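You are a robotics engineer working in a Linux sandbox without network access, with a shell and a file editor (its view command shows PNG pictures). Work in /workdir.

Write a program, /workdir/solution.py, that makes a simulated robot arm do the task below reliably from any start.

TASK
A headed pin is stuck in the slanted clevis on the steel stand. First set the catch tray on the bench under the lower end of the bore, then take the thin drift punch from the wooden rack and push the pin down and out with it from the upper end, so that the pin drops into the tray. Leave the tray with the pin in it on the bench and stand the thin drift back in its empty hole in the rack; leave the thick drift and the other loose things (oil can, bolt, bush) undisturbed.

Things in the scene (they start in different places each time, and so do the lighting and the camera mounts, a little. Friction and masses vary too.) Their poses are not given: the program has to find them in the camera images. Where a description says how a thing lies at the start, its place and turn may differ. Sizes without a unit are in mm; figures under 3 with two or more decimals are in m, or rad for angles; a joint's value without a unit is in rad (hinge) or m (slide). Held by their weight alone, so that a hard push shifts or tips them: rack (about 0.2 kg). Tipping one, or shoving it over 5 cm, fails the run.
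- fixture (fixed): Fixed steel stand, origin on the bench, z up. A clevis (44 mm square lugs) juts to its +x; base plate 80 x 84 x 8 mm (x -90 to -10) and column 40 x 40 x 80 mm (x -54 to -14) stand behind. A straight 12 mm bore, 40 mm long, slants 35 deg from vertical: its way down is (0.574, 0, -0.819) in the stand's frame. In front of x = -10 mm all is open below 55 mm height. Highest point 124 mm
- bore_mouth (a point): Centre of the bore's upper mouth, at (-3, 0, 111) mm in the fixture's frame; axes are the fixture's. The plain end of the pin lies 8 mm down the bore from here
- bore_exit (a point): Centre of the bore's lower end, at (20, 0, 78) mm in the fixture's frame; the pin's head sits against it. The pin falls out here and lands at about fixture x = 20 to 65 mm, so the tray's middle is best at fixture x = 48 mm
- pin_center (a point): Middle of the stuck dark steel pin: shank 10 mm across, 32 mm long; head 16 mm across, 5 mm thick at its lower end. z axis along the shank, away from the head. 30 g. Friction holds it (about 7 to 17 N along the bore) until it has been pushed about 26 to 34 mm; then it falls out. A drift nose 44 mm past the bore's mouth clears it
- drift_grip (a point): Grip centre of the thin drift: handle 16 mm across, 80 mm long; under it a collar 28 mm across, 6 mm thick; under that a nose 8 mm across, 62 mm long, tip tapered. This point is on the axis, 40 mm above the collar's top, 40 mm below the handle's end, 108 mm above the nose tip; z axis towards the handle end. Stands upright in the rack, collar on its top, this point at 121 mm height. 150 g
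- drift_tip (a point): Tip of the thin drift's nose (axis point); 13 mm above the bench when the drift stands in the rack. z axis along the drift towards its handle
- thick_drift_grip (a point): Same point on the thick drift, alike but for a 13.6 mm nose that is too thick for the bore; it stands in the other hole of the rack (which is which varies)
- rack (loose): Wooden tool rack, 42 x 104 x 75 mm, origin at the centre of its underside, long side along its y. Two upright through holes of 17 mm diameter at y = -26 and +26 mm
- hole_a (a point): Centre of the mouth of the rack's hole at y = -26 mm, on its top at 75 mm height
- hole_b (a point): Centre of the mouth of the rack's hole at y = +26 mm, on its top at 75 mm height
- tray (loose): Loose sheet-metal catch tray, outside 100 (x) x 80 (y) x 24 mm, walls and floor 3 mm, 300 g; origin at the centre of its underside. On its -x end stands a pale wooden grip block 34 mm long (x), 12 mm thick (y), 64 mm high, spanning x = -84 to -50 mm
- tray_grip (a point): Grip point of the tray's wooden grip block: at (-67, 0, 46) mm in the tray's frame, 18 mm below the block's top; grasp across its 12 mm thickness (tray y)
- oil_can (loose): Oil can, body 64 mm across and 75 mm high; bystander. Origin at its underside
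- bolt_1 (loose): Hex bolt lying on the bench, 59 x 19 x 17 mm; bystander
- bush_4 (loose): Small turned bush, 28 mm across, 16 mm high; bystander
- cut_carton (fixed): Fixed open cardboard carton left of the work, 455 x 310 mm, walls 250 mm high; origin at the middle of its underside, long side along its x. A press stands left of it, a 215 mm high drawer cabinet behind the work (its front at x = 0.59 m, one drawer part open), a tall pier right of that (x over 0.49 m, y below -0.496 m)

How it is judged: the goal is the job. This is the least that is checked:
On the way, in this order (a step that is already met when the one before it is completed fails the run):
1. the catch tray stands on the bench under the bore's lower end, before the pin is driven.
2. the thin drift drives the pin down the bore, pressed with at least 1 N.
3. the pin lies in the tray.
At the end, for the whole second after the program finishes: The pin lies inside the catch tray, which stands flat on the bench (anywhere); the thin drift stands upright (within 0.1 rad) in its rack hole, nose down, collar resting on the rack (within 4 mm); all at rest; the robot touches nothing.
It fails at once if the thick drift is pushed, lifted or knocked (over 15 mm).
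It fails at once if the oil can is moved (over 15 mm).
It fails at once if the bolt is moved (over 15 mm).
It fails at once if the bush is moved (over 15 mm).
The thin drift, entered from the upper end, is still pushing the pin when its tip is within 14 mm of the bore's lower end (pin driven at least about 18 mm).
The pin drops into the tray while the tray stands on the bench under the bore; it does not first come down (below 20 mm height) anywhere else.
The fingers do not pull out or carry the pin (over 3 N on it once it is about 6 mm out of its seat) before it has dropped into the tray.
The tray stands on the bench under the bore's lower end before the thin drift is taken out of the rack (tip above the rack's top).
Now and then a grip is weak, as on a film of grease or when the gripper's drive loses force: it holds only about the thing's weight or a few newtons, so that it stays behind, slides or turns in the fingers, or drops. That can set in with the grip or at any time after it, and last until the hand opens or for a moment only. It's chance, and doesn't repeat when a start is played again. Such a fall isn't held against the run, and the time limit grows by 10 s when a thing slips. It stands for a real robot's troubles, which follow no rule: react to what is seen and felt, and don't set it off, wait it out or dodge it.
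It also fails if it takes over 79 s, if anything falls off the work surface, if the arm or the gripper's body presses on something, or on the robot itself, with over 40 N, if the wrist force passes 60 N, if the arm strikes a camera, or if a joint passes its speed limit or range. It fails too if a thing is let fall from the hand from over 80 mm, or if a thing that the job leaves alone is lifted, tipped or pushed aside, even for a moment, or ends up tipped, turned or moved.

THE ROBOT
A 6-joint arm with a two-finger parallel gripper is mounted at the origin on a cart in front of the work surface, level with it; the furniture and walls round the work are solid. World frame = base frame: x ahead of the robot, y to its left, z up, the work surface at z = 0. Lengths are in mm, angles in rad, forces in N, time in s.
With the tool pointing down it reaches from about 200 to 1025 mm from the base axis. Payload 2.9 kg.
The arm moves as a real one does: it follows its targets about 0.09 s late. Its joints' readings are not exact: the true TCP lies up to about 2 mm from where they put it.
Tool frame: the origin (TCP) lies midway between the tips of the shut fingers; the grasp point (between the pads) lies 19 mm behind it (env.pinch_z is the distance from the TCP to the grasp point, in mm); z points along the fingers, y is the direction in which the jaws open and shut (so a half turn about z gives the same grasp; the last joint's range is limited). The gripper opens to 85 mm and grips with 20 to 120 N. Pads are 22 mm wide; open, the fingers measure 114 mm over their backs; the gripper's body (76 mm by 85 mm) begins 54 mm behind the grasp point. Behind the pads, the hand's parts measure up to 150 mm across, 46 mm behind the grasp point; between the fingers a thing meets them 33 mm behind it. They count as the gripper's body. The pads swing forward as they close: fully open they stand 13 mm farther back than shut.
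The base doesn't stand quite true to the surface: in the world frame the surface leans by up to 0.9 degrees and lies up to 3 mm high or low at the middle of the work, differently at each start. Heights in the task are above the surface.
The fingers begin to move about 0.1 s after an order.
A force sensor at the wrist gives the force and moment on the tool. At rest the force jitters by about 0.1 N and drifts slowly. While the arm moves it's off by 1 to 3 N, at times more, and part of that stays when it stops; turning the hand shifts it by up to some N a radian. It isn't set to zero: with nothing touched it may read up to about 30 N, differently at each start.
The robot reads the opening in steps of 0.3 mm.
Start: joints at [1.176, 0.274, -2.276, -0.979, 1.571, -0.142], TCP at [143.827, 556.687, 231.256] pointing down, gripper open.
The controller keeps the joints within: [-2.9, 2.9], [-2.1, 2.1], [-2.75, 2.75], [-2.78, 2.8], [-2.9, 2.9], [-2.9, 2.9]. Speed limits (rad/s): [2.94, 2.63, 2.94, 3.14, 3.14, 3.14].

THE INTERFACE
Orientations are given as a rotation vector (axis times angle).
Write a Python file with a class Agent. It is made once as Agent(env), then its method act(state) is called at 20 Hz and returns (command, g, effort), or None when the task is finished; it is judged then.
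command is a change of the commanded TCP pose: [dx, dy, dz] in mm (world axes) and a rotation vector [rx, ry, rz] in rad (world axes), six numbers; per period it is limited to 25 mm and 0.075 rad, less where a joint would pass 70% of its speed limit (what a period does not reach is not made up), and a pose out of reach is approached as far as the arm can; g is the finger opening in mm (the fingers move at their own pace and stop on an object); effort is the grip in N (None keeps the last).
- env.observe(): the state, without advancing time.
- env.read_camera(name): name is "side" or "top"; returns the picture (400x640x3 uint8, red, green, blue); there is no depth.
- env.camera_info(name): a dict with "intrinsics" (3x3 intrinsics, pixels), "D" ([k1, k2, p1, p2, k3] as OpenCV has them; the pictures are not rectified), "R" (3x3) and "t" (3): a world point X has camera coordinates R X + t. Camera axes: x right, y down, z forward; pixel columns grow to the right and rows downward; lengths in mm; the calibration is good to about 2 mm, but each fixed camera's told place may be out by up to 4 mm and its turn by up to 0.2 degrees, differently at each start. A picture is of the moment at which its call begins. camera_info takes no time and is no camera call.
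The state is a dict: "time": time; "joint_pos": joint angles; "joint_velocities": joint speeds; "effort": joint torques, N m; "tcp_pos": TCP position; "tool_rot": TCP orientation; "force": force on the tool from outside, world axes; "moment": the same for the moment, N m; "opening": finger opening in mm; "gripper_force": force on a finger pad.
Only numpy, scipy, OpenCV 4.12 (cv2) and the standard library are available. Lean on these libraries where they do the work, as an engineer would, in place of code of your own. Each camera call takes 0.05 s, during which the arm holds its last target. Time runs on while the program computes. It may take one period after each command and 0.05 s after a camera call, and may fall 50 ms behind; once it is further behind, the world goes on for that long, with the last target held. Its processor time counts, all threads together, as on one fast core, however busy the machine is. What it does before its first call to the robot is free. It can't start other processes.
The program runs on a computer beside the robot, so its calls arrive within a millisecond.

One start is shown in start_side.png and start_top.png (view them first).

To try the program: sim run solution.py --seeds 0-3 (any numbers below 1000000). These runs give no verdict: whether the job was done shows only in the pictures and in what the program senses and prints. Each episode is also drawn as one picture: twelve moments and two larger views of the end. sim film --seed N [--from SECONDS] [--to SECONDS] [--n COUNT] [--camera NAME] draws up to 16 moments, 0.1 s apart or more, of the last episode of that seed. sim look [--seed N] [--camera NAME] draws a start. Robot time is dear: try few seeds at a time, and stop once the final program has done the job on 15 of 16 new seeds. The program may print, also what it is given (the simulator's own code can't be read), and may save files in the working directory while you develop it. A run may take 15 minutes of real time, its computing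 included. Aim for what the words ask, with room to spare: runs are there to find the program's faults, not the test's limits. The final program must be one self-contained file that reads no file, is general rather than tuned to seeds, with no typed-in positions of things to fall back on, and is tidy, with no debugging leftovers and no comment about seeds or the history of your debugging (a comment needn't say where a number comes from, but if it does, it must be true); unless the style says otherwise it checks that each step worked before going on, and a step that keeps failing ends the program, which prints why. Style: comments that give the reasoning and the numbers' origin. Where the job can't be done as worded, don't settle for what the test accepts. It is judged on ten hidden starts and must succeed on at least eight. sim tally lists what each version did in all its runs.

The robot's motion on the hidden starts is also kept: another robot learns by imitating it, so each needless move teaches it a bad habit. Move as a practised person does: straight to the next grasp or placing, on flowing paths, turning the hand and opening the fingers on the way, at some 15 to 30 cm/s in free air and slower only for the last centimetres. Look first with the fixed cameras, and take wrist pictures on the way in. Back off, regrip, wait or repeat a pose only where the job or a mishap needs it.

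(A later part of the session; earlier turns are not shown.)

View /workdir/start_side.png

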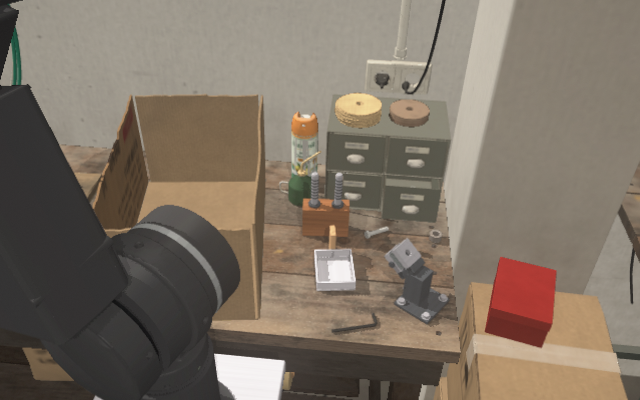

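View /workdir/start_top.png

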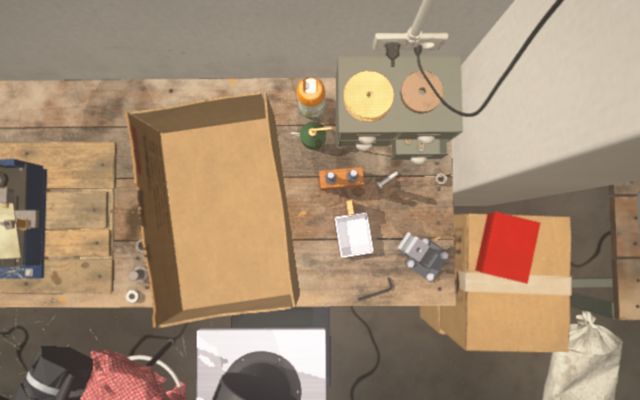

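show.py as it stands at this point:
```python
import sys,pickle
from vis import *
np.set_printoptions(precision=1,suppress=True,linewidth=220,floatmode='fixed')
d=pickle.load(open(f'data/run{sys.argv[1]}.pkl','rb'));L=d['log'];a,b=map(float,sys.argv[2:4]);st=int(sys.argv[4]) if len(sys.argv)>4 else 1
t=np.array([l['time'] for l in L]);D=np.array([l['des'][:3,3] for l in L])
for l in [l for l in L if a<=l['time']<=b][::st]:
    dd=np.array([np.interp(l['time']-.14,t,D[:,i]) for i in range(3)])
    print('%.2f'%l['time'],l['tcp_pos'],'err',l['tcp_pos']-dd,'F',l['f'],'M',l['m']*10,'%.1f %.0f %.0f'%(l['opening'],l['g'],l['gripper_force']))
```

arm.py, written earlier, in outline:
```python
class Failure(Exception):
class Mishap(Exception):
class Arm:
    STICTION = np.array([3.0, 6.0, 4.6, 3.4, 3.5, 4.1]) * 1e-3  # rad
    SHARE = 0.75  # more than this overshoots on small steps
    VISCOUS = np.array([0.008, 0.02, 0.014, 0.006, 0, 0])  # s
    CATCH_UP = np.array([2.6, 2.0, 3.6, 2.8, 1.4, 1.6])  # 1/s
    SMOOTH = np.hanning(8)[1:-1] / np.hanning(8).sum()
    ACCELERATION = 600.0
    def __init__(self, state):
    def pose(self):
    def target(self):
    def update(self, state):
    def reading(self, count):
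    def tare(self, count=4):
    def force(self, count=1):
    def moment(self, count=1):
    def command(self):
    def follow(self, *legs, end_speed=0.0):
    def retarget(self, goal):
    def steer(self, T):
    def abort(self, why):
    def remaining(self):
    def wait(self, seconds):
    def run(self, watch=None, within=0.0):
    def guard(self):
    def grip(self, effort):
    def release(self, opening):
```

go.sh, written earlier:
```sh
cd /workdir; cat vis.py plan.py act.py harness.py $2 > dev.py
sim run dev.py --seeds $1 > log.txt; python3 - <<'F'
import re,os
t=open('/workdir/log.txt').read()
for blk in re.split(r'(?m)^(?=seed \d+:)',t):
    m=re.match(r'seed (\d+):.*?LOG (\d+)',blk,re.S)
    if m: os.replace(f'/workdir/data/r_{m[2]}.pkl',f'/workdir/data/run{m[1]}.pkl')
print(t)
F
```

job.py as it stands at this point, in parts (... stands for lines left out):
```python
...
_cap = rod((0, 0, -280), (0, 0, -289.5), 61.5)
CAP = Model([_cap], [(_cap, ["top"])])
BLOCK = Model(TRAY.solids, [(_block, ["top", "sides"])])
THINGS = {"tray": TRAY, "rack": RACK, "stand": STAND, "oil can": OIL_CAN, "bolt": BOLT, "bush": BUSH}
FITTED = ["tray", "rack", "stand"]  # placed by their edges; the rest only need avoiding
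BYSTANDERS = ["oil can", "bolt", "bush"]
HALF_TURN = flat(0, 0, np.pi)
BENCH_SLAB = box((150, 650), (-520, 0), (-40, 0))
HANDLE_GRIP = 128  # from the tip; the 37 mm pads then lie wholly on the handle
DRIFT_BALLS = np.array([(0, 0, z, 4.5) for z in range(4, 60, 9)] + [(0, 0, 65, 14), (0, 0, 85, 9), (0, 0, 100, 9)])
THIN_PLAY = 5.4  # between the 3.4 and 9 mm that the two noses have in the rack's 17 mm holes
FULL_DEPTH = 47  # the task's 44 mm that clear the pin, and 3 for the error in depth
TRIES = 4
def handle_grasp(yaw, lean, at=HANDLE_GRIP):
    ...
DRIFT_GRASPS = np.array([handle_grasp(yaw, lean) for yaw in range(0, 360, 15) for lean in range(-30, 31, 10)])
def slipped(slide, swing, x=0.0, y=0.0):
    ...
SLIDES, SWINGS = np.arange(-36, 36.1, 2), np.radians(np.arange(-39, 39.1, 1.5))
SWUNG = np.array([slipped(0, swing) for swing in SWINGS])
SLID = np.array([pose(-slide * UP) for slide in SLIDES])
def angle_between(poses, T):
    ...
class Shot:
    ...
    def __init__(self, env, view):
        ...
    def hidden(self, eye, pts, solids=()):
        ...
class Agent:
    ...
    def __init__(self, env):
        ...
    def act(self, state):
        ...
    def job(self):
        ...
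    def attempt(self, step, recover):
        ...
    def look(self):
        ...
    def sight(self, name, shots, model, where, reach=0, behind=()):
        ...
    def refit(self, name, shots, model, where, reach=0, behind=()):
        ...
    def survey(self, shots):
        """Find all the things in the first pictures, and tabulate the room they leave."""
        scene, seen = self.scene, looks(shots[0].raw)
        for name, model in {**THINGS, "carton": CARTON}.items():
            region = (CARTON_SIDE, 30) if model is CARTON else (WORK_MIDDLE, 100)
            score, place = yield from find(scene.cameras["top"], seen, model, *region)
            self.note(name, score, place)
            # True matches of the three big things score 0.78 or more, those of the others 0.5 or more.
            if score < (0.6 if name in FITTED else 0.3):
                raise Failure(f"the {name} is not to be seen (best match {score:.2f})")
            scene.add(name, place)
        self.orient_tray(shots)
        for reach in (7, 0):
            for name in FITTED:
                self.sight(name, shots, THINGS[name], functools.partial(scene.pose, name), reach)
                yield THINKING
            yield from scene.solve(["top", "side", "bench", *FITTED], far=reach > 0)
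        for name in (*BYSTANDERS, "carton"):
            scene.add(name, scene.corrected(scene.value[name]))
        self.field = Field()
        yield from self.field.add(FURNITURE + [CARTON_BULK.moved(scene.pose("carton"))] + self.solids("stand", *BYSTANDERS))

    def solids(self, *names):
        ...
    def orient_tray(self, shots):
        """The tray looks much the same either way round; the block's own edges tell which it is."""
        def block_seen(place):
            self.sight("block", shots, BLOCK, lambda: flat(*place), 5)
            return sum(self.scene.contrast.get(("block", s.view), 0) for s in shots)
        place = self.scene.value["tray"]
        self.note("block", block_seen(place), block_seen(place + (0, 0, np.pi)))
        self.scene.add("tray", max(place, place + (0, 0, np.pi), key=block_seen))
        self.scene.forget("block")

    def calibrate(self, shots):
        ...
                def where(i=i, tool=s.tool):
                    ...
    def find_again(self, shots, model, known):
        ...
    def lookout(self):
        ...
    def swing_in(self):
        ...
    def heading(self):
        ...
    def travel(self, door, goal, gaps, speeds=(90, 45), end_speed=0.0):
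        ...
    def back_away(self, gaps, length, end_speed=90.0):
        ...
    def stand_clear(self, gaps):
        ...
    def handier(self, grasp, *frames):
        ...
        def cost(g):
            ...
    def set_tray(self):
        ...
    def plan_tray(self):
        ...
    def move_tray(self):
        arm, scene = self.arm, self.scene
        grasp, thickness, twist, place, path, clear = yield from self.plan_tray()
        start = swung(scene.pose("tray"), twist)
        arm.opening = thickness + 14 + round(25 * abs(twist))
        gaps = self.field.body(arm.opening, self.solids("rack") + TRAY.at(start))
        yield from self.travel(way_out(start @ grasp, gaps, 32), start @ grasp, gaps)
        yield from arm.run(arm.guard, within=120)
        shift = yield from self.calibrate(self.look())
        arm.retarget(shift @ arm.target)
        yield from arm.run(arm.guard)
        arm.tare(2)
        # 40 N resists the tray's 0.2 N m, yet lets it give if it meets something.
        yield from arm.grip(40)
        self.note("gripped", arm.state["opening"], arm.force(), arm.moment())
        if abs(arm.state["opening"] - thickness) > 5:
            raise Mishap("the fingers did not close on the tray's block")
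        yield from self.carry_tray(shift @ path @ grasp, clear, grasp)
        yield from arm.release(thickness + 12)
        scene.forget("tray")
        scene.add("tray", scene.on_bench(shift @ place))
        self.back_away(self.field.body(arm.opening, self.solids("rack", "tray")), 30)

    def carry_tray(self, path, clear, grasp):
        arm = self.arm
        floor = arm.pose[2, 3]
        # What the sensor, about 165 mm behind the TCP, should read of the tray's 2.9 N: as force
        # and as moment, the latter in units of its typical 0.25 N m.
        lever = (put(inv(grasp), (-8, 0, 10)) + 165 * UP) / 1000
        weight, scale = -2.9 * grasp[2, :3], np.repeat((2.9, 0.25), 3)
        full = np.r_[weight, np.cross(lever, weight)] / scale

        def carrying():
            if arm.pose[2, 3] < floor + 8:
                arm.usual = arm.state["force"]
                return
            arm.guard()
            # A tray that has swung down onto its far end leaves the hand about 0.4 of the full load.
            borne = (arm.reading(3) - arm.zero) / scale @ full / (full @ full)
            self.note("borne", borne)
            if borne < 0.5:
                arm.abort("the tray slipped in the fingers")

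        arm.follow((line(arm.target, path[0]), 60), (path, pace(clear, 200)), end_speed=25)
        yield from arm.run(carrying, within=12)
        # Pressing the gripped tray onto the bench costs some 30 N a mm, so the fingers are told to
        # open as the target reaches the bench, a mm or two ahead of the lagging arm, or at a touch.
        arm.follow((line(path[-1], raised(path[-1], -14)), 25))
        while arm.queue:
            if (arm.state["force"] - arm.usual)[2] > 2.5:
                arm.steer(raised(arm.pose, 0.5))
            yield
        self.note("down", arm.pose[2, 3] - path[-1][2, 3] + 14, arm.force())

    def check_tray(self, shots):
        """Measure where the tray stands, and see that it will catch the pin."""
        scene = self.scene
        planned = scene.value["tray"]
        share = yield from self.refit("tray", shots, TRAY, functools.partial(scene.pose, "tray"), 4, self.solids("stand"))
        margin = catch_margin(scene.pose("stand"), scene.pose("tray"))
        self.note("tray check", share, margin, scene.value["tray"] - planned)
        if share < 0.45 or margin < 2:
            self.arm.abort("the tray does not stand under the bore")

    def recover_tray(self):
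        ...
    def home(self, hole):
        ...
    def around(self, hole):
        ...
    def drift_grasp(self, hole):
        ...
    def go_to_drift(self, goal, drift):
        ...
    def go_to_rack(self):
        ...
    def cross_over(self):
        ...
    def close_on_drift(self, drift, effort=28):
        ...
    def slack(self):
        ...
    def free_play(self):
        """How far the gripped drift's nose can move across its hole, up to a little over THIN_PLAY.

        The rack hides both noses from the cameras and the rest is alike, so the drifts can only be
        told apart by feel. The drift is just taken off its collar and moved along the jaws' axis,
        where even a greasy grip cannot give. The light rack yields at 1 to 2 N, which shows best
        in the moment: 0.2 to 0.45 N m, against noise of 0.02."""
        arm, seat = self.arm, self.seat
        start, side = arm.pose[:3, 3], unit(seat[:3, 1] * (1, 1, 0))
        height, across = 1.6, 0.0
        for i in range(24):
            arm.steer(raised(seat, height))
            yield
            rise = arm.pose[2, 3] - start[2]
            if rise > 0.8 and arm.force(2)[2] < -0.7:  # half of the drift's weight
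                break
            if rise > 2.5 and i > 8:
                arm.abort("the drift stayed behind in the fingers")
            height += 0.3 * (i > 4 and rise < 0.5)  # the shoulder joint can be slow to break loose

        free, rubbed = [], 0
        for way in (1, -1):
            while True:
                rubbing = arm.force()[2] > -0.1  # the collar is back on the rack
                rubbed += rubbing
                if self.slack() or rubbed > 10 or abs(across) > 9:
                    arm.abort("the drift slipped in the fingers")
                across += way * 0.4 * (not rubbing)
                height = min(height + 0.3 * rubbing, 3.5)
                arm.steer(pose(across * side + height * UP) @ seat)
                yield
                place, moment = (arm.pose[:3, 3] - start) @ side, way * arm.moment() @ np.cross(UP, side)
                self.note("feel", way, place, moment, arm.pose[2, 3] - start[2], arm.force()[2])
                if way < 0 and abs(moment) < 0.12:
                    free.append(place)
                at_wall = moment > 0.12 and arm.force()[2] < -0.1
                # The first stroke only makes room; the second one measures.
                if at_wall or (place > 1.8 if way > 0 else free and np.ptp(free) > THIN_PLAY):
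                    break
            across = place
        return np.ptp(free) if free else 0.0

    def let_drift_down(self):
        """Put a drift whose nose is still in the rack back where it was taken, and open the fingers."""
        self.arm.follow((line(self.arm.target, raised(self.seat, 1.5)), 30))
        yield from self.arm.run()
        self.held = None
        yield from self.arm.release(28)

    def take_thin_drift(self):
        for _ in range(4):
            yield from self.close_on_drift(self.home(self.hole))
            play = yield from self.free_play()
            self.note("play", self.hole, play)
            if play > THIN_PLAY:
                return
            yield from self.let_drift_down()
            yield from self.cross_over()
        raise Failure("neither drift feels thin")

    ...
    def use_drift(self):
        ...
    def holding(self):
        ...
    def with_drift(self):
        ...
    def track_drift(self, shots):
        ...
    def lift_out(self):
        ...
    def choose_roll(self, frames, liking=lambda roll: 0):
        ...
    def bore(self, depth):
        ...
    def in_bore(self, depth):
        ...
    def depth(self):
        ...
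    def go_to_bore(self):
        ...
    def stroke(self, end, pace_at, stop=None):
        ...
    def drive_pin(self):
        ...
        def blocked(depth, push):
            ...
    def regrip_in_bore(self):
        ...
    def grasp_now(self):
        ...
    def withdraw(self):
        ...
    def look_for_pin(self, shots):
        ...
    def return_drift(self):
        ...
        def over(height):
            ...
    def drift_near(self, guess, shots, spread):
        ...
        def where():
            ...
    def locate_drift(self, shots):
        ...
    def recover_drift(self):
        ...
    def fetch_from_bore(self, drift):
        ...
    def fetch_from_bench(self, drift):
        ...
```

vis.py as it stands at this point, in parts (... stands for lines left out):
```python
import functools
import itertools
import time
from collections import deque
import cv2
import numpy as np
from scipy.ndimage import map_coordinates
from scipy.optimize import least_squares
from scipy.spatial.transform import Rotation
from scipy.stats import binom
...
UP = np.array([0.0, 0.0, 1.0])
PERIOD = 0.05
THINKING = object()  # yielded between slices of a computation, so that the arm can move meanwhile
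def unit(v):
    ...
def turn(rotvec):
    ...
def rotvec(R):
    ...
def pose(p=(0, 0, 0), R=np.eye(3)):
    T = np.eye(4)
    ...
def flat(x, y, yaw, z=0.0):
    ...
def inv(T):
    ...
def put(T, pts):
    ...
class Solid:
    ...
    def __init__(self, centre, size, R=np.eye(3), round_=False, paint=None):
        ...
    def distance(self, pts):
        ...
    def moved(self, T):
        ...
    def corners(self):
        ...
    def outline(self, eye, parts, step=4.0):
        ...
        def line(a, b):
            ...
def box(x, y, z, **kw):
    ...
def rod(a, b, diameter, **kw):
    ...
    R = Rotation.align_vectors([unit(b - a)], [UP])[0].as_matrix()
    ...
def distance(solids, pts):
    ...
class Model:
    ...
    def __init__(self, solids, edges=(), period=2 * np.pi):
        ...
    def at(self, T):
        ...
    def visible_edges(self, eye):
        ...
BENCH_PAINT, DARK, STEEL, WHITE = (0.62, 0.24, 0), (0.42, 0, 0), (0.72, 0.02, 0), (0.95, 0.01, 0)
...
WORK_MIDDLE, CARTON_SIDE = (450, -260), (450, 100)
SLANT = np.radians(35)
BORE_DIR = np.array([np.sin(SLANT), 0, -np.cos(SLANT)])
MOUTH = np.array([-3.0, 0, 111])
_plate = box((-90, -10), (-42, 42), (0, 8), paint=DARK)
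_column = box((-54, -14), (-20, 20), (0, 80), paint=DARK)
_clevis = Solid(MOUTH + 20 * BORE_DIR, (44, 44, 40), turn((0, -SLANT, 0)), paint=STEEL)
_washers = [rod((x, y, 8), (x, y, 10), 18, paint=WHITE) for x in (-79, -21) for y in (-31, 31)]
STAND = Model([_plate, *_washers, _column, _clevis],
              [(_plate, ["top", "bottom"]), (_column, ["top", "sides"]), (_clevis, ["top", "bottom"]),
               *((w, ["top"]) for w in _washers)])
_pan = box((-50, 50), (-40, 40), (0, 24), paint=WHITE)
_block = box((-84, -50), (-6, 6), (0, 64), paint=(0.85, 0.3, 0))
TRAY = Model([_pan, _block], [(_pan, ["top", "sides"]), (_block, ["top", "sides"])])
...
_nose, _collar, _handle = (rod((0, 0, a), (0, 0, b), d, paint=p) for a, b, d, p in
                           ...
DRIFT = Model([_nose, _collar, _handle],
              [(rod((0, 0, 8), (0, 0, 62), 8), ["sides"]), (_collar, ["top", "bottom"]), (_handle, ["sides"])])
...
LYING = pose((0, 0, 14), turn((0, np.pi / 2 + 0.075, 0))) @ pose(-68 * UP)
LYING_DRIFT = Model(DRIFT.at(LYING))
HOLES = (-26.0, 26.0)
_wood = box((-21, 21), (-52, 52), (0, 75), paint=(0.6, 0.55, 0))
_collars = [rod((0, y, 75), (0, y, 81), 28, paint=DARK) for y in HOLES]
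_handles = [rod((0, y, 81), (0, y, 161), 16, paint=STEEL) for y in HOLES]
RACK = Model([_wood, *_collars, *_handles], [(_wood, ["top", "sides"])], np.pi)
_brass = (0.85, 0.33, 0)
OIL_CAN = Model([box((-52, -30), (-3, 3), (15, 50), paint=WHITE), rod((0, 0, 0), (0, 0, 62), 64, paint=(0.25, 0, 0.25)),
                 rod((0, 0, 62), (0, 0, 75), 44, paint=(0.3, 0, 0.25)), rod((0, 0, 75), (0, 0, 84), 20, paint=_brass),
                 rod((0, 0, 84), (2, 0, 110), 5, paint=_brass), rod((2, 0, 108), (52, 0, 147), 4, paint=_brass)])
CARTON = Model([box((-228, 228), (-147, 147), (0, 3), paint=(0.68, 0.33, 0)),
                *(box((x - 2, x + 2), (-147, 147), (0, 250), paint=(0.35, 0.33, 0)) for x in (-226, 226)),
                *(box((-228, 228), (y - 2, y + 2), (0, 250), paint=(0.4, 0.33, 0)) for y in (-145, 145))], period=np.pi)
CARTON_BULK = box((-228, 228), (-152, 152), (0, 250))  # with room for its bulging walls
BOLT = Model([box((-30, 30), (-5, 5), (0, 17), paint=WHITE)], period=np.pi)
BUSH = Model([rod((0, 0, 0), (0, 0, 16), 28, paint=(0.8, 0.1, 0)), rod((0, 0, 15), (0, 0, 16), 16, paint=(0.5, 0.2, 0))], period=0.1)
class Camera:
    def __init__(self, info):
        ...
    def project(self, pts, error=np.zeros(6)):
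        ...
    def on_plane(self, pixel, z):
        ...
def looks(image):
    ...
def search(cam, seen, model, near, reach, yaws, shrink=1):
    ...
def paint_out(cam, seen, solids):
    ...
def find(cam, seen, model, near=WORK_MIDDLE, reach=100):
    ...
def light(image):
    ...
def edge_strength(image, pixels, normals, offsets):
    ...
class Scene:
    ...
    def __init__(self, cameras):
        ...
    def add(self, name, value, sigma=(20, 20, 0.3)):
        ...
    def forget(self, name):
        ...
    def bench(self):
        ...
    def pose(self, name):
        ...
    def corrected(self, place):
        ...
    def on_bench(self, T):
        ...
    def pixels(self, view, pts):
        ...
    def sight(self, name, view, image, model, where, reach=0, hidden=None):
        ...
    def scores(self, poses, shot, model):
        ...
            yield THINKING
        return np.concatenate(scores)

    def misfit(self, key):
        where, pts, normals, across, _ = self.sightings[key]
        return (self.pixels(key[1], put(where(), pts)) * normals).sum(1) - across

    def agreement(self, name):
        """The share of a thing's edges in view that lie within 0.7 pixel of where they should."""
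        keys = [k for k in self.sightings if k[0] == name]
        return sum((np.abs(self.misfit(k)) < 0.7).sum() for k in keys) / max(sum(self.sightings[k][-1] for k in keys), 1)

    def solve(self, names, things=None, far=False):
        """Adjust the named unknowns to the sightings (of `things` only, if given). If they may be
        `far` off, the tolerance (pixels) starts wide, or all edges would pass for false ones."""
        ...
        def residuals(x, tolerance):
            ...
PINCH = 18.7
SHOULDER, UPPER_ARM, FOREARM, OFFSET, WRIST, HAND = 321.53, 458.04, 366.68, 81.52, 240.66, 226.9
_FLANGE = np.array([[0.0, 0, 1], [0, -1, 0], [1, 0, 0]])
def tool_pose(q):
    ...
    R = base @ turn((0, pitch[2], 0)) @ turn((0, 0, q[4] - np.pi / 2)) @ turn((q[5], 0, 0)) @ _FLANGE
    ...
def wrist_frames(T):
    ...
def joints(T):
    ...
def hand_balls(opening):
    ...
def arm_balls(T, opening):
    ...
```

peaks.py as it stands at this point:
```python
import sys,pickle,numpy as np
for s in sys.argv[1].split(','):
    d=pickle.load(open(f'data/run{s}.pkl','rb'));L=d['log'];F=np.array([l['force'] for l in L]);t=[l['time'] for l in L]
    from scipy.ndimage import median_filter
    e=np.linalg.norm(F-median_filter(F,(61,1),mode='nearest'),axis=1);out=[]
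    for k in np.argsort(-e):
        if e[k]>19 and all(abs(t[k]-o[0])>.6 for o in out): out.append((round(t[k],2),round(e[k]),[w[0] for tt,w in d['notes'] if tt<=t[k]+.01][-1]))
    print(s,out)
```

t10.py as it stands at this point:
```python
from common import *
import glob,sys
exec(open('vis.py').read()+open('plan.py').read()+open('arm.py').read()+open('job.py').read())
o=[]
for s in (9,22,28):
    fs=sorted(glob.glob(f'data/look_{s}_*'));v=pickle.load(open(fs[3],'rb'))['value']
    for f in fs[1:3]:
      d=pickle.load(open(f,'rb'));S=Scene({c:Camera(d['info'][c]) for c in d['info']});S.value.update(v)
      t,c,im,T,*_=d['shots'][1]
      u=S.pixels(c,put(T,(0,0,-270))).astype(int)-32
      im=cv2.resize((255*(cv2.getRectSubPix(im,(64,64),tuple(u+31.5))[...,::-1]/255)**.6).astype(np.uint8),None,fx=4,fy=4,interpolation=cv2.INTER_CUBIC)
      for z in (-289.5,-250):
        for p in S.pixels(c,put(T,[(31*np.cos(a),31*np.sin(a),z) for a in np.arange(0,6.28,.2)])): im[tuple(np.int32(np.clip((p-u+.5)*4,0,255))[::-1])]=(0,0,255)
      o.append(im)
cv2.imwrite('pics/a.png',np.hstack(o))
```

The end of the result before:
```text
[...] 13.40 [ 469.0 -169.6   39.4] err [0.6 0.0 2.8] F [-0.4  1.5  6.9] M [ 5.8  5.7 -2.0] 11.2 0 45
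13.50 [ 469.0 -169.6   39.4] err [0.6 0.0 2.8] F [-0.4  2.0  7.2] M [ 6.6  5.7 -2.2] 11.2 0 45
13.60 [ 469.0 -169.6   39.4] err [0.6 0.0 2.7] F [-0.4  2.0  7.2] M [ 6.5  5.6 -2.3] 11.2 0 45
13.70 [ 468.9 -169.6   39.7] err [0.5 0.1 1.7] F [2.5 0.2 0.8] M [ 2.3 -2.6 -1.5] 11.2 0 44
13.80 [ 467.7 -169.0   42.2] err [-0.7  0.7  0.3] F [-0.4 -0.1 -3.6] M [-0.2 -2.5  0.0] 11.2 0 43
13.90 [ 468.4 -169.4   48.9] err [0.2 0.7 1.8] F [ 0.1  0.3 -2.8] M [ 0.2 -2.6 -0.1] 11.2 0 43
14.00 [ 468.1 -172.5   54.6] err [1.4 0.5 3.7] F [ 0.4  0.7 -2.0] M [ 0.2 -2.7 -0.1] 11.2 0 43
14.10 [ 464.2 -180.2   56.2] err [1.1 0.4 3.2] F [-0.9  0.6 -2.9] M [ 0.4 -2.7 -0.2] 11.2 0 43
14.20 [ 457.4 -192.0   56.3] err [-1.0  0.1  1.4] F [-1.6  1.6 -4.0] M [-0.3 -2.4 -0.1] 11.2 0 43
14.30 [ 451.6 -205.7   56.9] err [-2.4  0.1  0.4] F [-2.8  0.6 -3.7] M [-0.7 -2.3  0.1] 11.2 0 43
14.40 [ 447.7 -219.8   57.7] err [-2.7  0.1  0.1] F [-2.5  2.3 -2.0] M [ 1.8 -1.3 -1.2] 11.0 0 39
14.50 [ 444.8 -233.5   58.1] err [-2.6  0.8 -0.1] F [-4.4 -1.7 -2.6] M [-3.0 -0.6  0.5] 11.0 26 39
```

```bash
cd /workdir; python3 show.py 13 14.2 15 1; sim tally | tail -30
```

```text
14.20 [ 457.4 -192.0   56.3] err [-1.0  0.1  1.4] F [-1.6  1.6 -4.0] M [-0.3 -2.4 -0.1] 11.2 0 43
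14.25 [ 454.2 -198.7   56.5] err [-1.9  0.1  0.7] F [-1.6  0.5 -4.1] M [-0.5 -2.3 -0.0] 11.2 0 43
14.30 [ 451.6 -205.7   56.9] err [-2.4  0.1  0.4] F [-2.8  0.6 -3.7] M [-0.7 -2.3  0.1] 11.2 0 43
14.35 [ 449.4 -212.8   57.3] err [-2.6  0.0  0.2] F [-2.1  1.0 -2.1] M [-0.0 -0.1 -0.1] 11.2 0 41
14.40 [ 447.7 -219.8   57.7] err [-2.7  0.1  0.1] F [-2.5  2.3 -2.0] M [ 1.8 -1.3 -1.2] 11.0 0 39
14.45 [ 446.1 -226.8   57.8] err [-2.7  0.2 -0.1] F [-2.9  1.3 -2.6] M [ 0.6 -1.3 -0.4] 11.0 26 39
14.50 [ 444.8 -233.5   58.1] err [-2.6  0.8 -0.1] F [-4.4 -1.7 -2.6] M [-3.0 -0.6  0.5] 11.0 26 39
14.55 [ 444.5 -233.7   58.0] err [-1.8  3.7 -0.2] F [-2.2 -0.9 -1.9] M [-3.4 -1.6  1.0] 11.0 26 39
14.60 [ 444.7 -229.6   57.6] err [-1.4 -2.8 -0.2] F [-1.9  0.6 -0.7] M [-0.1 -0.5  0.1] 16.9 26 0
14.65 [ 444.5 -226.5   57.4] err [-1.6  0.3 -0.4] F [-2.8  1.7 -0.2] M [ 0.3 -0.4 -0.0] 24.3 26 0
14.70 [ 444.4 -225.0   57.4] err [-1.7  1.8 -0.4] F [-3.0  1.3 -0.4] M [ 0.3 -0.3  0.0] 26.0 26 0
14.75 [ 444.6 -224.6   57.5] err [-1.5  2.3 -0.3] F [-3.1  1.0  0.0] M [ 0.0 -0.3  0.2] 26.0 26 0
14.80 [ 444.8 -224.6   57.8] err [-1.3  2.3 -0.1] F [-3.0  0.8 -0.2] M [-0.0 -0.3  0.2] 26.0 26 0
14.85 [ 445.0 -224.8   58.4] err [-1.1  2.1  0.2] F [-3.2  0.8 -0.3] M [-0.1 -0.2  0.2] 26.0 26 0
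14.90 [ 445.4 -224.8   59.6] err [-0.9  2.1  0.5] F [-3.1  0.9 -0.2] M [-0.3 -0.5  0.1] 26.0 26 0
14.95 [ 445.0 -224.1   61.1] err [-1.5  3.0  0.2] F [-3.3  1.2 -0.3] M [-0.1 -0.2  0.1] 26.0 26 0
15.00 [ 445.1 -223.4   63.7] err [-1.7  3.8  0.1] F [-2.9  1.5 -1.0] M [-0.1 -0.2  0.1] 26.0 26 0
version 1, grab.py: 2 runs, on seeds 0-1; peak wrist force 0 N, highest fall 0 mm, largest shift of a thing to be left alone 0 mm
version 2, grab.py: 40 runs, on seeds 0-39; peak wrist force 0 N, highest fall 0 mm, largest shift of a thing to be left alone 0 mm
version 3, exp1.py: 1 runs, on seeds 0; peak wrist force 1 N, highest fall 0 mm, largest shift of a thing to be left alone 0 mm
version 4, exp2.py: 2 runs, on seeds 3,7; peak wrist force 1 N, highest fall 0 mm, largest shift of a thing to be left alone 0 mm
version 5, dev.py: 2 runs, on seeds 3,7; peak wrist force 60 N, highest fall 0 mm, largest shift of a thing to be left alone 1 mm
version 6, dev.py: 1 runs, on seeds 5; peak wrist force 1 N, highest fall 0 mm, largest shift of a thing to be left alone 0 mm
version 7, dev.py: 2 runs, on seeds 3,7; peak wrist force 61 N, highest fall 0 mm, largest shift of a thing to be left alone 1 mm
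version 8, dev.py: 2 runs, on seeds 3,7; peak wrist force 32 N, highest fall 0 mm, largest shift of a thing to be left alone 2 mm
version 9, dev.py: 2 runs, on seeds 3,7; peak wrist force 37 N, highest fall 22 mm, largest shift of a thing to be left alone 2 mm
version 10, dev.py: 4 runs, on seeds 7,9,13,22; peak wrist force 62 N, highest fall 30 mm, largest shift of a thing to be left alone 1 mm
version 11, dev.py: 4 runs, on seeds 9,13,22,28; peak wrist force 54 N, highest fall 30 mm, largest shift of a thing to be left alone 1 mm
The program as it stands hasn't run.
```

```bash
cd /workdir; python3 - <<'E'
s=open('job.py').read()
a=s.index("        # Pressing the gripped tray onto"); b=s.index("    def check_tray")
s=s[:a]+'''        # Pressing the gripped tray onto the bench costs some 45 N a mm, more than the lagging arm can
        # ward off. So it is let go 2 to 3 mm up, going by the height at which it was really gripped.
        arm.follow((line(path[-1], raised(path[-1], above_plan + 3.5 - 14)), 30))
        while arm.state["opening"] < width + 9:
            if (arm.state["force"] - arm.usual)[2] > 4 and arm.state["opening"] < width + 1:
                arm.steer(raised(arm.pose, 1))
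            if not arm.queue:
                arm.opening = round(width) + 12
            yield
        arm.usual = arm.state["force"]

'''+s[b:]
s=s.replace('''        floor = arm.pose[2, 3]
''','''        floor, width = arm.pose[2, 3], arm.state["opening"]
        above_plan = floor - arm.target[2, 3]
''')
s=s.replace("        yield from arm.release(thickness + 12)\n        scene.forget","        scene.forget")
s=s.replace('''        for reach in (7, 0):
            for name in FITTED:
                self.sight(name, shots, THINGS[name], functools.partial(scene.pose, name), reach)
                yield THINKING
            yield from scene.solve(["top", "side", "bench", *FITTED], far=reach > 0)
''','''        for reach in (7, 0, 7, 0):
            for name in FITTED:
                self.sight(name, shots, THINGS[name], functools.partial(scene.pose, name), reach)
                yield THINKING
            yield from scene.solve(["top", "side", "bench", *FITTED], far=reach > 0)
            # In a true fit two thirds of the edges or more agree, in a false one under half.
            if not reach and min(scene.agreement(*FITTED, view=s.view) for s in shots) > 0.55:
                break
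        else:
            raise Failure("the two cameras do not agree on where the things are")
''')
open('job.py','w').write(s)
s=open('vis.py').read()
s=s.replace('''    def agreement(self, name):
        """The share of a thing's edges in view that lie within 0.7 pixel of where they should."""
        keys = [k for k in self.sightings if k[0] == name]''','''    def agreement(self, *names, view=None):
        """The share of the things' edges in sight that lie within 0.7 pixel of where they should."""
        keys = [k for k in self.sightings if k[0] in names and view in (None, k[1])]''')
open('vis.py','w').write(s)
E
bash go.sh 9,2,17,24; python3 peaks.py 9,2,17,24
```

```text
seed 9: ran (36.05 s)
{'wrist_N': 14.15, 'joint_speed': 0.37}
2.40 option 34 20.00 0.00 11.17 13.46 15.00
5.05 shift [-2.89 -3.6  -1.2 ] [1.01 1.  ] -1.18 0.87
Trying again at 6.6 s: the tray slipped in the fingers
10.05 tray again 0.94 0.90 [ 393.22 -188.48    3.54]
10.55 option 34 20.00 0.00 11.50 14.08 15.00
12.70 shift [-0.12  0.   -0.  ] [1.01 1.  ] -1.19 0.89
17.60 tray check 0.88 14.55 [-2.64  2.12  0.02]
17.85 shift [-0.02  0.2   0.06] [0.95 1.01] -1.13 0.91
20.05 play 1 5.73
23.45 track 0.00 0.00 0.98 [-0.49  0.01  0.32 -0.37] 0.62
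27.75 track 0.00 0.00 1.00 [ 1.48  0.    0.33 -0.25] 0.46
27.75 pushed 13.29 49.04 0.00
28.65 pin top 4932 99
28.65 pin side 5976 198
29.05 track 0.00 0.00 1.00 [-0.63 -0.01 -0.66 -0.68] 0.62
34.60 pin top 4932 72
34.60 pin side 5976 333
34.75 drift near 0.53 [-1.29  1.77 -1.77  0.   -0.  ] [54]
end 34.8
seed 2: ran (33.65 s)
{'wrist_N': 38.06, 'joint_speed': 0.36}
2.55 option 12 15.00 0.00 6.56 5.97 17.00
5.10 shift [-3.41 -2.99 -3.81] [1.01 1.02] -2.89 0.86
10.70 tray check 0.81 15.43 [-0.31  2.34  0.02]
10.95 shift [-0.74  0.11  0.1 ] [0.99 1.02] -2.70 0.73
12.70 play 0 3.02
Trying again at 16.0 s: the drift slipped in the fingers
18.00 play 1 5.70
21.05 track 0.00 0.00 0.97 [-0.95 -0.    0.87  0.82] 0.61
25.00 track 0.00 0.00 1.00 [0.51 0.   0.27 0.54] 0.65
25.00 pushed 14.95 48.03 0.00
25.90 pin top 5076 54
25.90 pin side 765 135
26.40 track 0.00 0.00 1.00 [ 1.59  0.   -0.17  0.42] 0.59
32.20 pin top 5076 162
32.20 pin side 5454 297
32.35 drift near 0.75 [-1.63  1.16 -1.67  0.   -0.  ] [53]
end 32.4
seed 17: ran (30.3 s)
{'wrist_N': 24.9, 'joint_speed': 0.47}
2.45 option 12 25.00 20.00 5.16 11.78 17.00
5.10 shift [ 3.04  0.75 -3.39] [1.01 1.  ] -2.74 0.66
10.05 tray check 0.93 16.31 [0.66 0.04 0.01]
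10.30 shift [-0.21  0.25  1.3 ] [0.97 1.02] -1.46 0.80
12.20 play 0 3.02
15.40 play 1 5.83
18.30 track 0.00 0.00 1.00 [-1.18  0.01 -0.02 -0.44] 0.76
22.55 track 0.00 0.00 1.00 [-0.41 -0.   -0.23 -0.17] 0.47
22.55 pushed 18.21 47.13 0.00
23.45 pin top 4950 243
23.45 pin side 5994 324
24.00 track 0.00 0.00 0.99 [-0.23 -0.   -0.6  -0.51] 0.65
28.85 pin top 4950 243
28.85 pin side 5994 333
29.00 drift near 0.68 [-0.05 -0.78  0.2  -0.01 -0.  ] [69]
end 29.0
seed 24: ran (29.8 s)
{'wrist_N': 22.2, 'joint_speed': 0.35}
2.60 option 12 15.00 0.00 8.12 12.84 17.00
5.00 shift [ 0.76 -1.74 -1.22] [1.   1.02] -0.25 0.81
10.65 tray check 0.88 18.50 [-1.49 -0.4   0.01]
10.90 shift [ 0.2  -0.36 -0.3 ] [0.98 1.01] -0.53 0.78
Trying again at 12.4 s: the drift slipped in the fingers
14.80 play 1 5.45
17.80 track 0.00 0.00 1.00 [0.52 0.   0.63 0.75] 0.60
21.80 track 0.00 0.00 1.00 [ 0.25 -0.   -0.2   0.52] 0.52
21.80 pushed 19.96 48.00 0.00
22.70 pin top 4365 18
22.70 pin side 2817 126
23.15 track 0.00 0.00 1.00 [-0.62  0.01  0.3   0.08] 0.60
28.35 pin top 4365 18
28.35 pin side 2817 135
28.50 drift near 0.70 [-2.12  0.72 -2.1   0.   -0.  ] [56]
end 28.5
4 run
9 []
2 [(16.15, 43, 'feel')]
17 [(6.05, 23, 'shift')]
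24 [(12.85, 26, 'feel'), (21.05, 19, 'push')]
```

```bash
cd /workdir; python3 show.py 9 5.9 6.9 2; echo; python3 show.py 2 14.7 16.7; echo; python3 show.py 24 11.5 13.3
```

```text
5.90 [ 454.2 -157.4   39.0] err [ 0.5 -0.2  2.4] F [-0.2  0.3 -0.0] M [0.1 0.0 0.1] 48.0 0 0
6.00 [ 454.3 -157.4   39.1] err [ 0.6 -0.2  2.5] F [-0.5  0.2  0.1] M [0.1 0.0 0.0] 34.6 0 0
6.10 [ 454.5 -157.6   39.2] err [ 0.7 -0.3  2.6] F [-7.2  0.4 12.4] M [ 5.8 17.7  2.7] 33.2 0 39
6.20 [ 454.5 -157.6   39.2] err [ 0.7 -0.3  2.6] F [-7.2  0.4 12.5] M [ 6.1 17.7  2.6] 33.2 0 39
6.30 [ 454.5 -157.5   39.2] err [ 0.7 -0.3  2.5] F [-1.2  0.3 -0.7] M [-0.5  2.7 -0.1] 33.7 0 18
6.40 [ 454.2 -157.3   39.6] err [ 0.4 -0.1  1.7] F [ 0.4  0.7 -1.0] M [ 0.3 -1.0 -0.9] 33.7 0 11
6.50 [ 453.5 -156.9   43.0] err [-0.3  0.3  1.2] F [ 1.8  1.4 -1.0] M [ 0.5 -2.1 -0.8] 33.7 0 10
6.60 [ 453.7 -157.2   49.4] err [0.1 0.4 2.4] F [ 0.3  1.1 -0.7] M [ 0.5 -1.1 -0.8] 33.7 48 8
6.70 [ 454.2 -158.2   52.7] err [1.3 0.7 2.9] F [-0.6  1.4 -0.6] M [ 1.6  1.1 -0.3] 33.7 48 11
6.80 [ 454.9 -158.8   52.3] err [ 1.2 -1.6  2.9] F [-0.2  0.1  0.3] M [ 0.0  0.1 -0.0] 46.8 48 0
6.90 [ 454.6 -158.6   51.4] err [ 0.9 -1.4  2.0] F [-0.4  0.1  0.2] M [0.1 0.1 0.1] 48.0 48 0

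14.70 [ 529.4 -115.3  123.7] err [ 0.8 -0.2  1.1] F [ 0.0 -0.3 -1.6] M [-0.2 -0.1 -0.1] 15.1 0 27
14.75 [ 529.3 -115.2  124.0] err [ 0.6 -0.2  1.4] F [-0.1 -0.2 -2.2] M [ 0.0  0.2 -0.0] 15.1 0 27
14.80 [ 529.4 -115.3  124.3] err [ 0.8 -0.2  1.7] F [-0.4 -0.1 -2.1] M [-0.1 -0.0 -0.0] 15.1 0 27
14.85 [ 529.2 -115.2  124.2] err [ 1.0 -0.1  1.7] F [-0.1 -0.1 -2.1] M [-0.3 -0.2 -0.0] 15.1 0 27
14.90 [ 528.5 -115.1  123.9] err [0.7 0.1 1.3] F [ 0.0 -0.0 -1.8] M [-0.1 -0.2  0.0] 15.1 0 27
14.95 [ 527.6 -115.0  123.4] err [0.2 0.3 0.9] F [-0.3 -0.1 -1.8] M [-0.1  0.1 -0.0] 15.1 0 27
15.00 [ 526.7 -115.1  123.0] err [-0.3  0.3  0.4] F [-0.4  0.1 -1.7] M [-0.1  0.0 -0.1] 15.1 0 27
15.05 [ 526.1 -115.1  122.7] err [-0.6  0.3  0.1] F [-0.9 -0.1 -2.1] M [-0.4  0.7 -0.1] 15.1 0 27
15.10 [ 526.1 -115.1  122.7] err [-0.3  0.4  0.1] F [-0.6  0.4 -1.9] M [-0.1  0.1 -0.0] 15.1 0 27
15.15 [ 526.1 -115.1  122.7] err [-0.7  0.3  0.1] F [-0.4  0.3 -1.5] M [-0.2 -0.1 -0.1] 15.1 0 27
15.20 [ 526.1 -115.1  122.7] err [-1.1  0.2  0.1] F [-0.6  0.4 -1.9] M [-0.2  0.2 -0.1] 15.1 0 27
15.25 [ 526.5 -115.3  122.9] err [-1.1 -0.0  0.3] F [-0.6  0.3 -2.1] M [-0.1  0.2 -0.1] 15.1 0 27
15.30 [ 527.3 -115.6  123.3] err [-0.7 -0.4  0.7] F [-0.2  0.3 -1.4] M [-0.3 -0.1 -0.0] 15.1 0 27
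15.35 [ 528.2 -115.9  123.5] err [-0.2 -0.8  0.9] F [-0.4  0.2 -1.6] M [-0.2 -0.1 -0.1] 15.1 0 27
15.40 [ 528.9 -116.2  123.4] err [ 0.2 -1.2  0.8] F [ 0.2 -0.1 -0.9] M [-0.3 -0.3  0.0] 15.1 0 27
15.45 [ 529.2 -116.3  122.9] err [ 0.0 -1.3  0.3] F [-0.1 -0.2 -1.3] M [-0.3 -0.1 -0.0] 15.1 0 27
15.50 [ 529.4 -116.0  122.3] err [-0.1 -1.1 -0.2] F [-1.5  0.1  1.5] M [-0.8  1.9 -0.1] 15.1 0 28
15.55 [ 529.9 -115.8  122.4] err [-0.0 -1.0 -0.2] F [-2.2 -0.9  4.3] M [-2.5  4.1 -0.2] 15.1 0 28
15.60 [ 530.2 -115.5  122.4] err [-0.1 -0.8 -0.3] F [-3.1 -2.3  9.4] M [-5.3  6.1 -0.1] 15.1 0 29
15.65 [ 530.3 -115.4  122.3] err [ 0.1 -0.7 -0.6] F [-3.5 -2.9 13.2] M [-7.1  7.7  0.0] 15.1 0 29
15.70 [ 530.3 -115.4  122.3] err [ 0.1 -0.6 -0.9] F [-4.0 -3.4 16.5] M [-7.7  8.8 -0.0] 15.1 0 29
15.75 [ 530.2 -115.3  122.3] err [-0.0 -0.6 -1.2] F [-3.3 -3.5 12.7] M [-8.1  6.3  0.0] 15.1 0 29
15.80 [ 530.0 -115.3  122.3] err [-0.2 -0.5 -1.5] F [-2.3 -3.6 10.2] M [-8.9  4.4 -0.0] 15.1 0 29
15.85 [ 529.9 -115.2  122.3] err [-0.3 -0.5 -1.8] F [-2.0 -3.8  8.1] M [-9.4  3.1 -0.1] 15.1 0 28
15.90 [ 529.8 -115.2  122.3] err [-0.4 -0.4 -2.1] F [-1.5 -3.8  7.9] M [-9.8  2.6 -0.1] 15.1 0 28
15.95 [ 529.8 -115.2  122.3] err [-0.4 -0.4 -2.2] F [-1.7 -4.1  8.7] M [-10.0   2.7  -0.0] 15.1 0 28
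16.00 [ 529.8 -115.2  122.3] err [-0.4 -0.4 -2.2] F [-1.8 -4.0  8.6] M [-10.0   2.7  -0.1] 15.1 0 28
16.05 [ 529.8 -115.2  122.3] err [-0.4 -0.4 -2.2] F [-1.7 -4.0  8.8] M [-10.1   2.6  -0.1] 15.1 0 28
16.10 [ 529.8 -115.2  122.1] err [-0.3 -0.4 -1.9] F [-4.3 -5.6 31.5] M [-13.0   7.9   0.1] 15.1 0 31
16.15 [ 530.0 -115.3  121.9] err [ 0.3 -0.1 -0.4] F [-6.8 -4.1 41.5] M [-8.5 14.7  0.1] 15.1 0 32
16.20 [ 530.2 -115.4  122.0] err [ 0.7 -0.2 -0.4] F [-6.8 -2.8 34.7] M [-6.2 15.3  0.1] 15.1 0 32
16.25 [ 530.3 -115.4  122.1] err [ 1.0 -0.3 -0.3] F [-5.8 -2.5 26.5] M [-5.2 13.3  0.1] 15.1 0 31
16.30 [ 530.4 -115.4  122.2] err [ 1.4 -0.3 -0.3] F [-4.8 -2.0 19.6] M [-4.4 11.4  0.0] 15.1 0 30
16.35 [ 530.4 -115.4  122.2] err [ 1.6 -0.4 -0.3] F [-4.2 -1.8 15.9] M [-3.9 10.5  0.1] 15.1 28 30
16.40 [ 530.4 -115.4  122.2] err [ 1.7 -0.4 -0.3] F [-4.2 -1.7 14.9] M [-3.9 10.3  0.1] 15.1 28 30
16.45 [ 530.4 -115.4  122.2] err [ 1.8 -0.4 -0.3] F [-4.4 -1.8 15.0] M [-3.9 10.3  0.1] 15.1 28 30
16.50 [ 530.5 -115.0  122.2] err [ 1.9  0.0 -0.3] F [ 0.7 -0.5  0.5] M [-0.2 -0.3  0.0] 21.0 28 0
16.55 [ 530.6 -114.8  122.1] err [ 1.9  0.2 -0.4] F [-0.3  0.1 -0.3] M [ 0.0  0.2 -0.0] 27.5 0 0
16.60 [ 530.6 -114.8  122.1] err [ 1.9  0.2 -0.3] F [-0.5  0.2 -0.2] M [ 0.0  0.0 -0.0] 28.1 0 0
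16.65 [ 530.4 -114.8  122.0] err [ 1.7  0.3 -0.5] F [-0.2 -0.0 -0.1] M [-0.0  0.0 -0.1] 28.1 0 0
16.70 [ 529.8 -114.5  121.7] err [ 1.1  0.5 -0.8] F [-0.5  0.1 -0.2] M [-0.0 -0.0 -0.1] 22.2 0 0

11.50 [ 540.2 -142.1  124.0] err [ 0.0 -0.1  0.5] F [-0.1  0.2  0.4] M [-0.1  0.0  0.1] 28.1 0 0
11.55 [ 540.3 -142.1  124.1] err [ 0.1 -0.1  0.5] F [0.1 0.0 0.4] M [-0.0  0.1  0.0] 22.2 0 0
11.60 [ 540.3 -142.1  124.1] err [ 0.1 -0.2  0.5] F [-2.9 -0.7 -0.2] M [-1.0  9.4  0.2] 15.1 0 31
11.65 [ 540.3 -142.1  124.1] err [ 0.1 -0.2  0.5] F [-0.2  0.4 -1.2] M [0.1 0.2 0.1] 15.1 0 28
11.70 [ 540.3 -142.1  124.1] err [ 0.1 -0.2  0.5] F [ 0.1  0.4 -0.9] M [0.1 0.1 0.1] 15.1 0 28
11.75 [ 540.3 -142.1  124.1] err [ 0.1 -0.2  0.5] F [ 0.2  0.3 -0.9] M [-0.1  0.0  0.0] 15.1 0 28
11.80 [ 540.5 -142.2  124.7] err [ 0.3 -0.2  0.8] F [ 0.5 -0.1 -1.7] M [-0.1 -0.1 -0.1] 15.1 0 28
11.85 [ 540.7 -142.3  125.9] err [ 0.5 -0.3  0.8] F [ 0.8  0.4 -1.2] M [-0.1  0.0 -0.1] 15.1 0 28
11.90 [ 540.8 -142.3  126.9] err [ 0.5 -0.4  1.7] F [ 0.3  0.3 -1.2] M [ 0.0  0.1 -0.0] 15.1 0 29
11.95 [ 541.0 -142.4  127.7] err [ 0.9 -0.5  2.5] F [ 0.2  0.0 -0.9] M [-0.1  0.1 -0.0] 15.1 0 29
12.00 [ 540.9 -142.4  127.9] err [ 1.2 -0.4  2.7] F [ 0.4 -0.0 -1.1] M [-0.1 -0.2 -0.0] 15.1 0 29
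12.05 [ 540.3 -142.1  127.6] err [ 1.0 -0.1  2.5] F [-0.1 -0.1 -1.1] M [-0.1 -0.0  0.0] 15.1 0 29
12.10 [ 539.5 -141.7  127.2] err [0.5 0.2 2.0] F [ 0.1  0.3 -1.6] M [-0.0  0.1  0.0] 15.1 0 29
12.15 [ 538.7 -141.4  126.7] err [0.1 0.6 1.6] F [ 0.1  0.3 -1.5] M [-0.1  0.1  0.0] 15.1 0 29
12.20 [ 538.1 -141.2  126.6] err [-0.0  0.8  1.4] F [ 0.1  0.2 -1.4] M [-0.2  0.1  0.0] 15.1 0 29
12.25 [ 538.0 -141.1  126.6] err [0.2 0.9 1.5] F [-0.4  0.4 -1.4] M [0.1 0.3 0.1] 15.1 0 29
12.30 [ 538.0 -141.0  126.6] err [0.4 1.0 1.5] F [-0.0  0.2 -1.4] M [-0.2  0.0 -0.0] 15.1 0 29
12.35 [ 538.3 -140.8  126.8] err [-0.3  1.2  1.6] F [-0.2  0.6 -1.1] M [0.1 0.1 0.1] 15.1 0 28
12.40 [ 539.0 -140.9  127.1] err [0.0 1.1 2.0] F [-0.3  0.6 -1.2] M [-0.1  0.2  0.0] 15.7 0 13
12.45 [ 539.8 -141.2  127.6] err [0.5 0.8 2.5] F [ 0.3 -0.5 -0.8] M [-0.5 -0.5 -0.0] 15.1 0 30
12.50 [ 539.8 -141.1  127.6] err [0.3 0.7 2.1] F [ 0.5  0.0 -1.0] M [-0.2 -0.4  0.1] 15.1 0 30
12.55 [ 539.7 -141.2  127.6] err [ 0.7 -0.3  0.5] F [ 0.2 -0.2 -1.4] M [-0.4  0.1  0.0] 15.1 0 30
12.60 [ 539.7 -141.2  127.6] err [ 0.6 -0.2  0.7] F [ 0.1  0.0 -1.0] M [-0.1 -0.1  0.0] 15.1 0 30
12.65 [ 539.5 -141.1  127.3] err [0.1 0.1 0.8] F [-0.2  0.3 -0.7] M [0.0 0.1 0.1] 15.1 0 30
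12.70 [ 539.6 -141.2  126.7] err [-0.1  0.3  0.7] F [ 0.1  0.2 -1.1] M [-0.0  0.2 -0.1] 15.1 0 30
12.75 [ 539.9 -141.3  126.2] err [-0.0  0.4  0.7] F [ 0.1 -0.1 -1.4] M [-0.1 -0.1 -0.0] 15.1 0 30
12.80 [ 540.5 -141.6  125.9] err [0.3 0.3 0.7] F [-4.9  1.3 21.1] M [ 3.4 11.8  0.1] 15.1 28 32
12.85 [ 540.9 -141.8  126.0] err [0.7 0.2 0.9] F [-6.7  2.9 23.7] M [ 6.8 16.0  0.2] 15.1 28 33
12.90 [ 541.1 -141.8  126.0] err [0.8 0.2 1.0] F [-6.6  3.4 20.9] M [ 7.5 15.5  0.1] 15.1 28 33
12.95 [ 541.0 -141.8  126.0] err [0.8 0.2 0.9] F [0.5 0.1 0.6] M [-0.1 -0.4 -0.0] 21.0 28 0
13.00 [ 541.0 -141.8  125.9] err [0.8 0.2 0.9] F [-0.3  0.0 -0.4] M [0.0 0.2 0.0] 27.2 0 0
13.05 [ 541.0 -141.8  125.9] err [0.8 0.2 0.9] F [-0.1  0.0 -0.3] M [-0.1  0.3  0.0] 28.1 0 0
13.10 [ 541.1 -141.5  125.9] err [0.9 0.4 0.9] F [-0.6  0.3 -0.0] M [-0.0  0.2  0.1] 28.1 0 0
13.15 [ 541.2 -141.3  125.9] err [0.9 0.6 0.9] F [-0.5 -0.0  0.0] M [-0.1  0.3  0.2] 22.2 0 0
13.20 [ 541.2 -141.3  125.9] err [0.9 0.6 0.9] F [ 0.4  0.2 -1.7] M [ 0.0 -2.5  0.1] 15.1 0 31
13.25 [ 541.2 -141.3  125.9] err [0.9 0.6 0.9] F [-0.5 -0.1 -0.1] M [-0.0  0.4  0.0] 15.1 0 29
13.30 [ 541.2 -141.3  125.9] err [0.9 0.6 0.9] F [-0.3 -0.1 -0.0] M [0.0 0.4 0.1] 15.1 0 29
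```

```bash
cd /workdir; python3 - <<'E'
s=open('job.py').read()
s=s.replace('''                rubbing = arm.force()[2] > -0.1  # the collar is back on the rack
                rubbed += rubbing
                if self.slack() or rubbed > 10 or abs(across) > 9:
                    arm.abort("the drift slipped in the fingers")
                across += way * 0.4 * (not rubbing)
                height = min(height + 0.3 * rubbing, 3.5)
''','''                # The joints' friction makes the height wander by a mm or two, so it is held by the readings.
                rubbing, rise = arm.force()[2] > -0.1, arm.pose[2, 3] - start[2]
                if self.slack() or height > 7 or abs(across) > 9:
                    arm.abort("the drift slipped in the fingers")
                across += way * 0.4 * (not rubbing)
                height += 0.35 if rubbing or rise < 0.6 else -0.15 * (rise > 2.8)
''').replace("        free, rubbed = [], 0\n","        free = []\n")
a=s.index("    def let_drift_down"); b=s.index("    def take_thin_drift")
s=s[:a]+'''    def let_drift_down(self):
        """Let go of a drift that hangs just off its collar, while going back to where it was taken.
        Lowering it first would press it onto the rack as hard as the tray onto the bench."""
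        arm = self.arm
        arm.follow((line(arm.target, raised(self.seat, arm.target[2, 3] - self.seat[2, 3])), 40))
        self.held = None
        yield from arm.release(28)

'''+s[b:]
s=s.replace('''        for _ in range(4):
            yield from self.close_on_drift(self.home(self.hole))
''','''        for _ in range(4):
            yield from self.close_on_drift(self.home(self.hole))
''')
open('job.py','w').write(s)
E
cat > speed.py <<'E'
import sys,pickle,numpy as np,cv2
from scipy.spatial.transform import Rotation as R
rows=[]
for s in sys.argv[1].split(','):
    L=pickle.load(open(f'data/run{s}.pkl','rb'))['log'];t=np.array([l['time'] for l in L]);P=np.array([l['tcp_pos'] for l in L])
    v=np.linalg.norm(np.diff(P,axis=0),axis=1)/np.diff(t);r=R.from_rotvec([l['tool_rot'] for l in L]);w=(r[1:]*r[:-1].inv()).magnitude()/np.diff(t)
    im=np.full((200,1500,3),255,np.uint8)
    for k in range(0,40): cv2.line(im,(k*40,0),(k*40,199),(190,)*3 if k%5==0 else (235,)*3)
    for y,c in ((v/2,(0,0,0)),(w*100,(255,100,0)),(np.array([l['opening'] for l in L])[1:],(0,150,0)),(P[1:,2]/2,(0,0,255))):
        cv2.polylines(im,[np.c_[t[1:]*40,195-y].astype(np.int32)],False,c,1,cv2.LINE_AA)
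    cv2.putText(im,s,(5,15),0,.5,(0,0,0));rows.append(im)
cv2.imwrite('pics/a.png',np.vstack(rows))
E
python3 speed.py 9,2,17,24
```

View /workdir/pics/a.png

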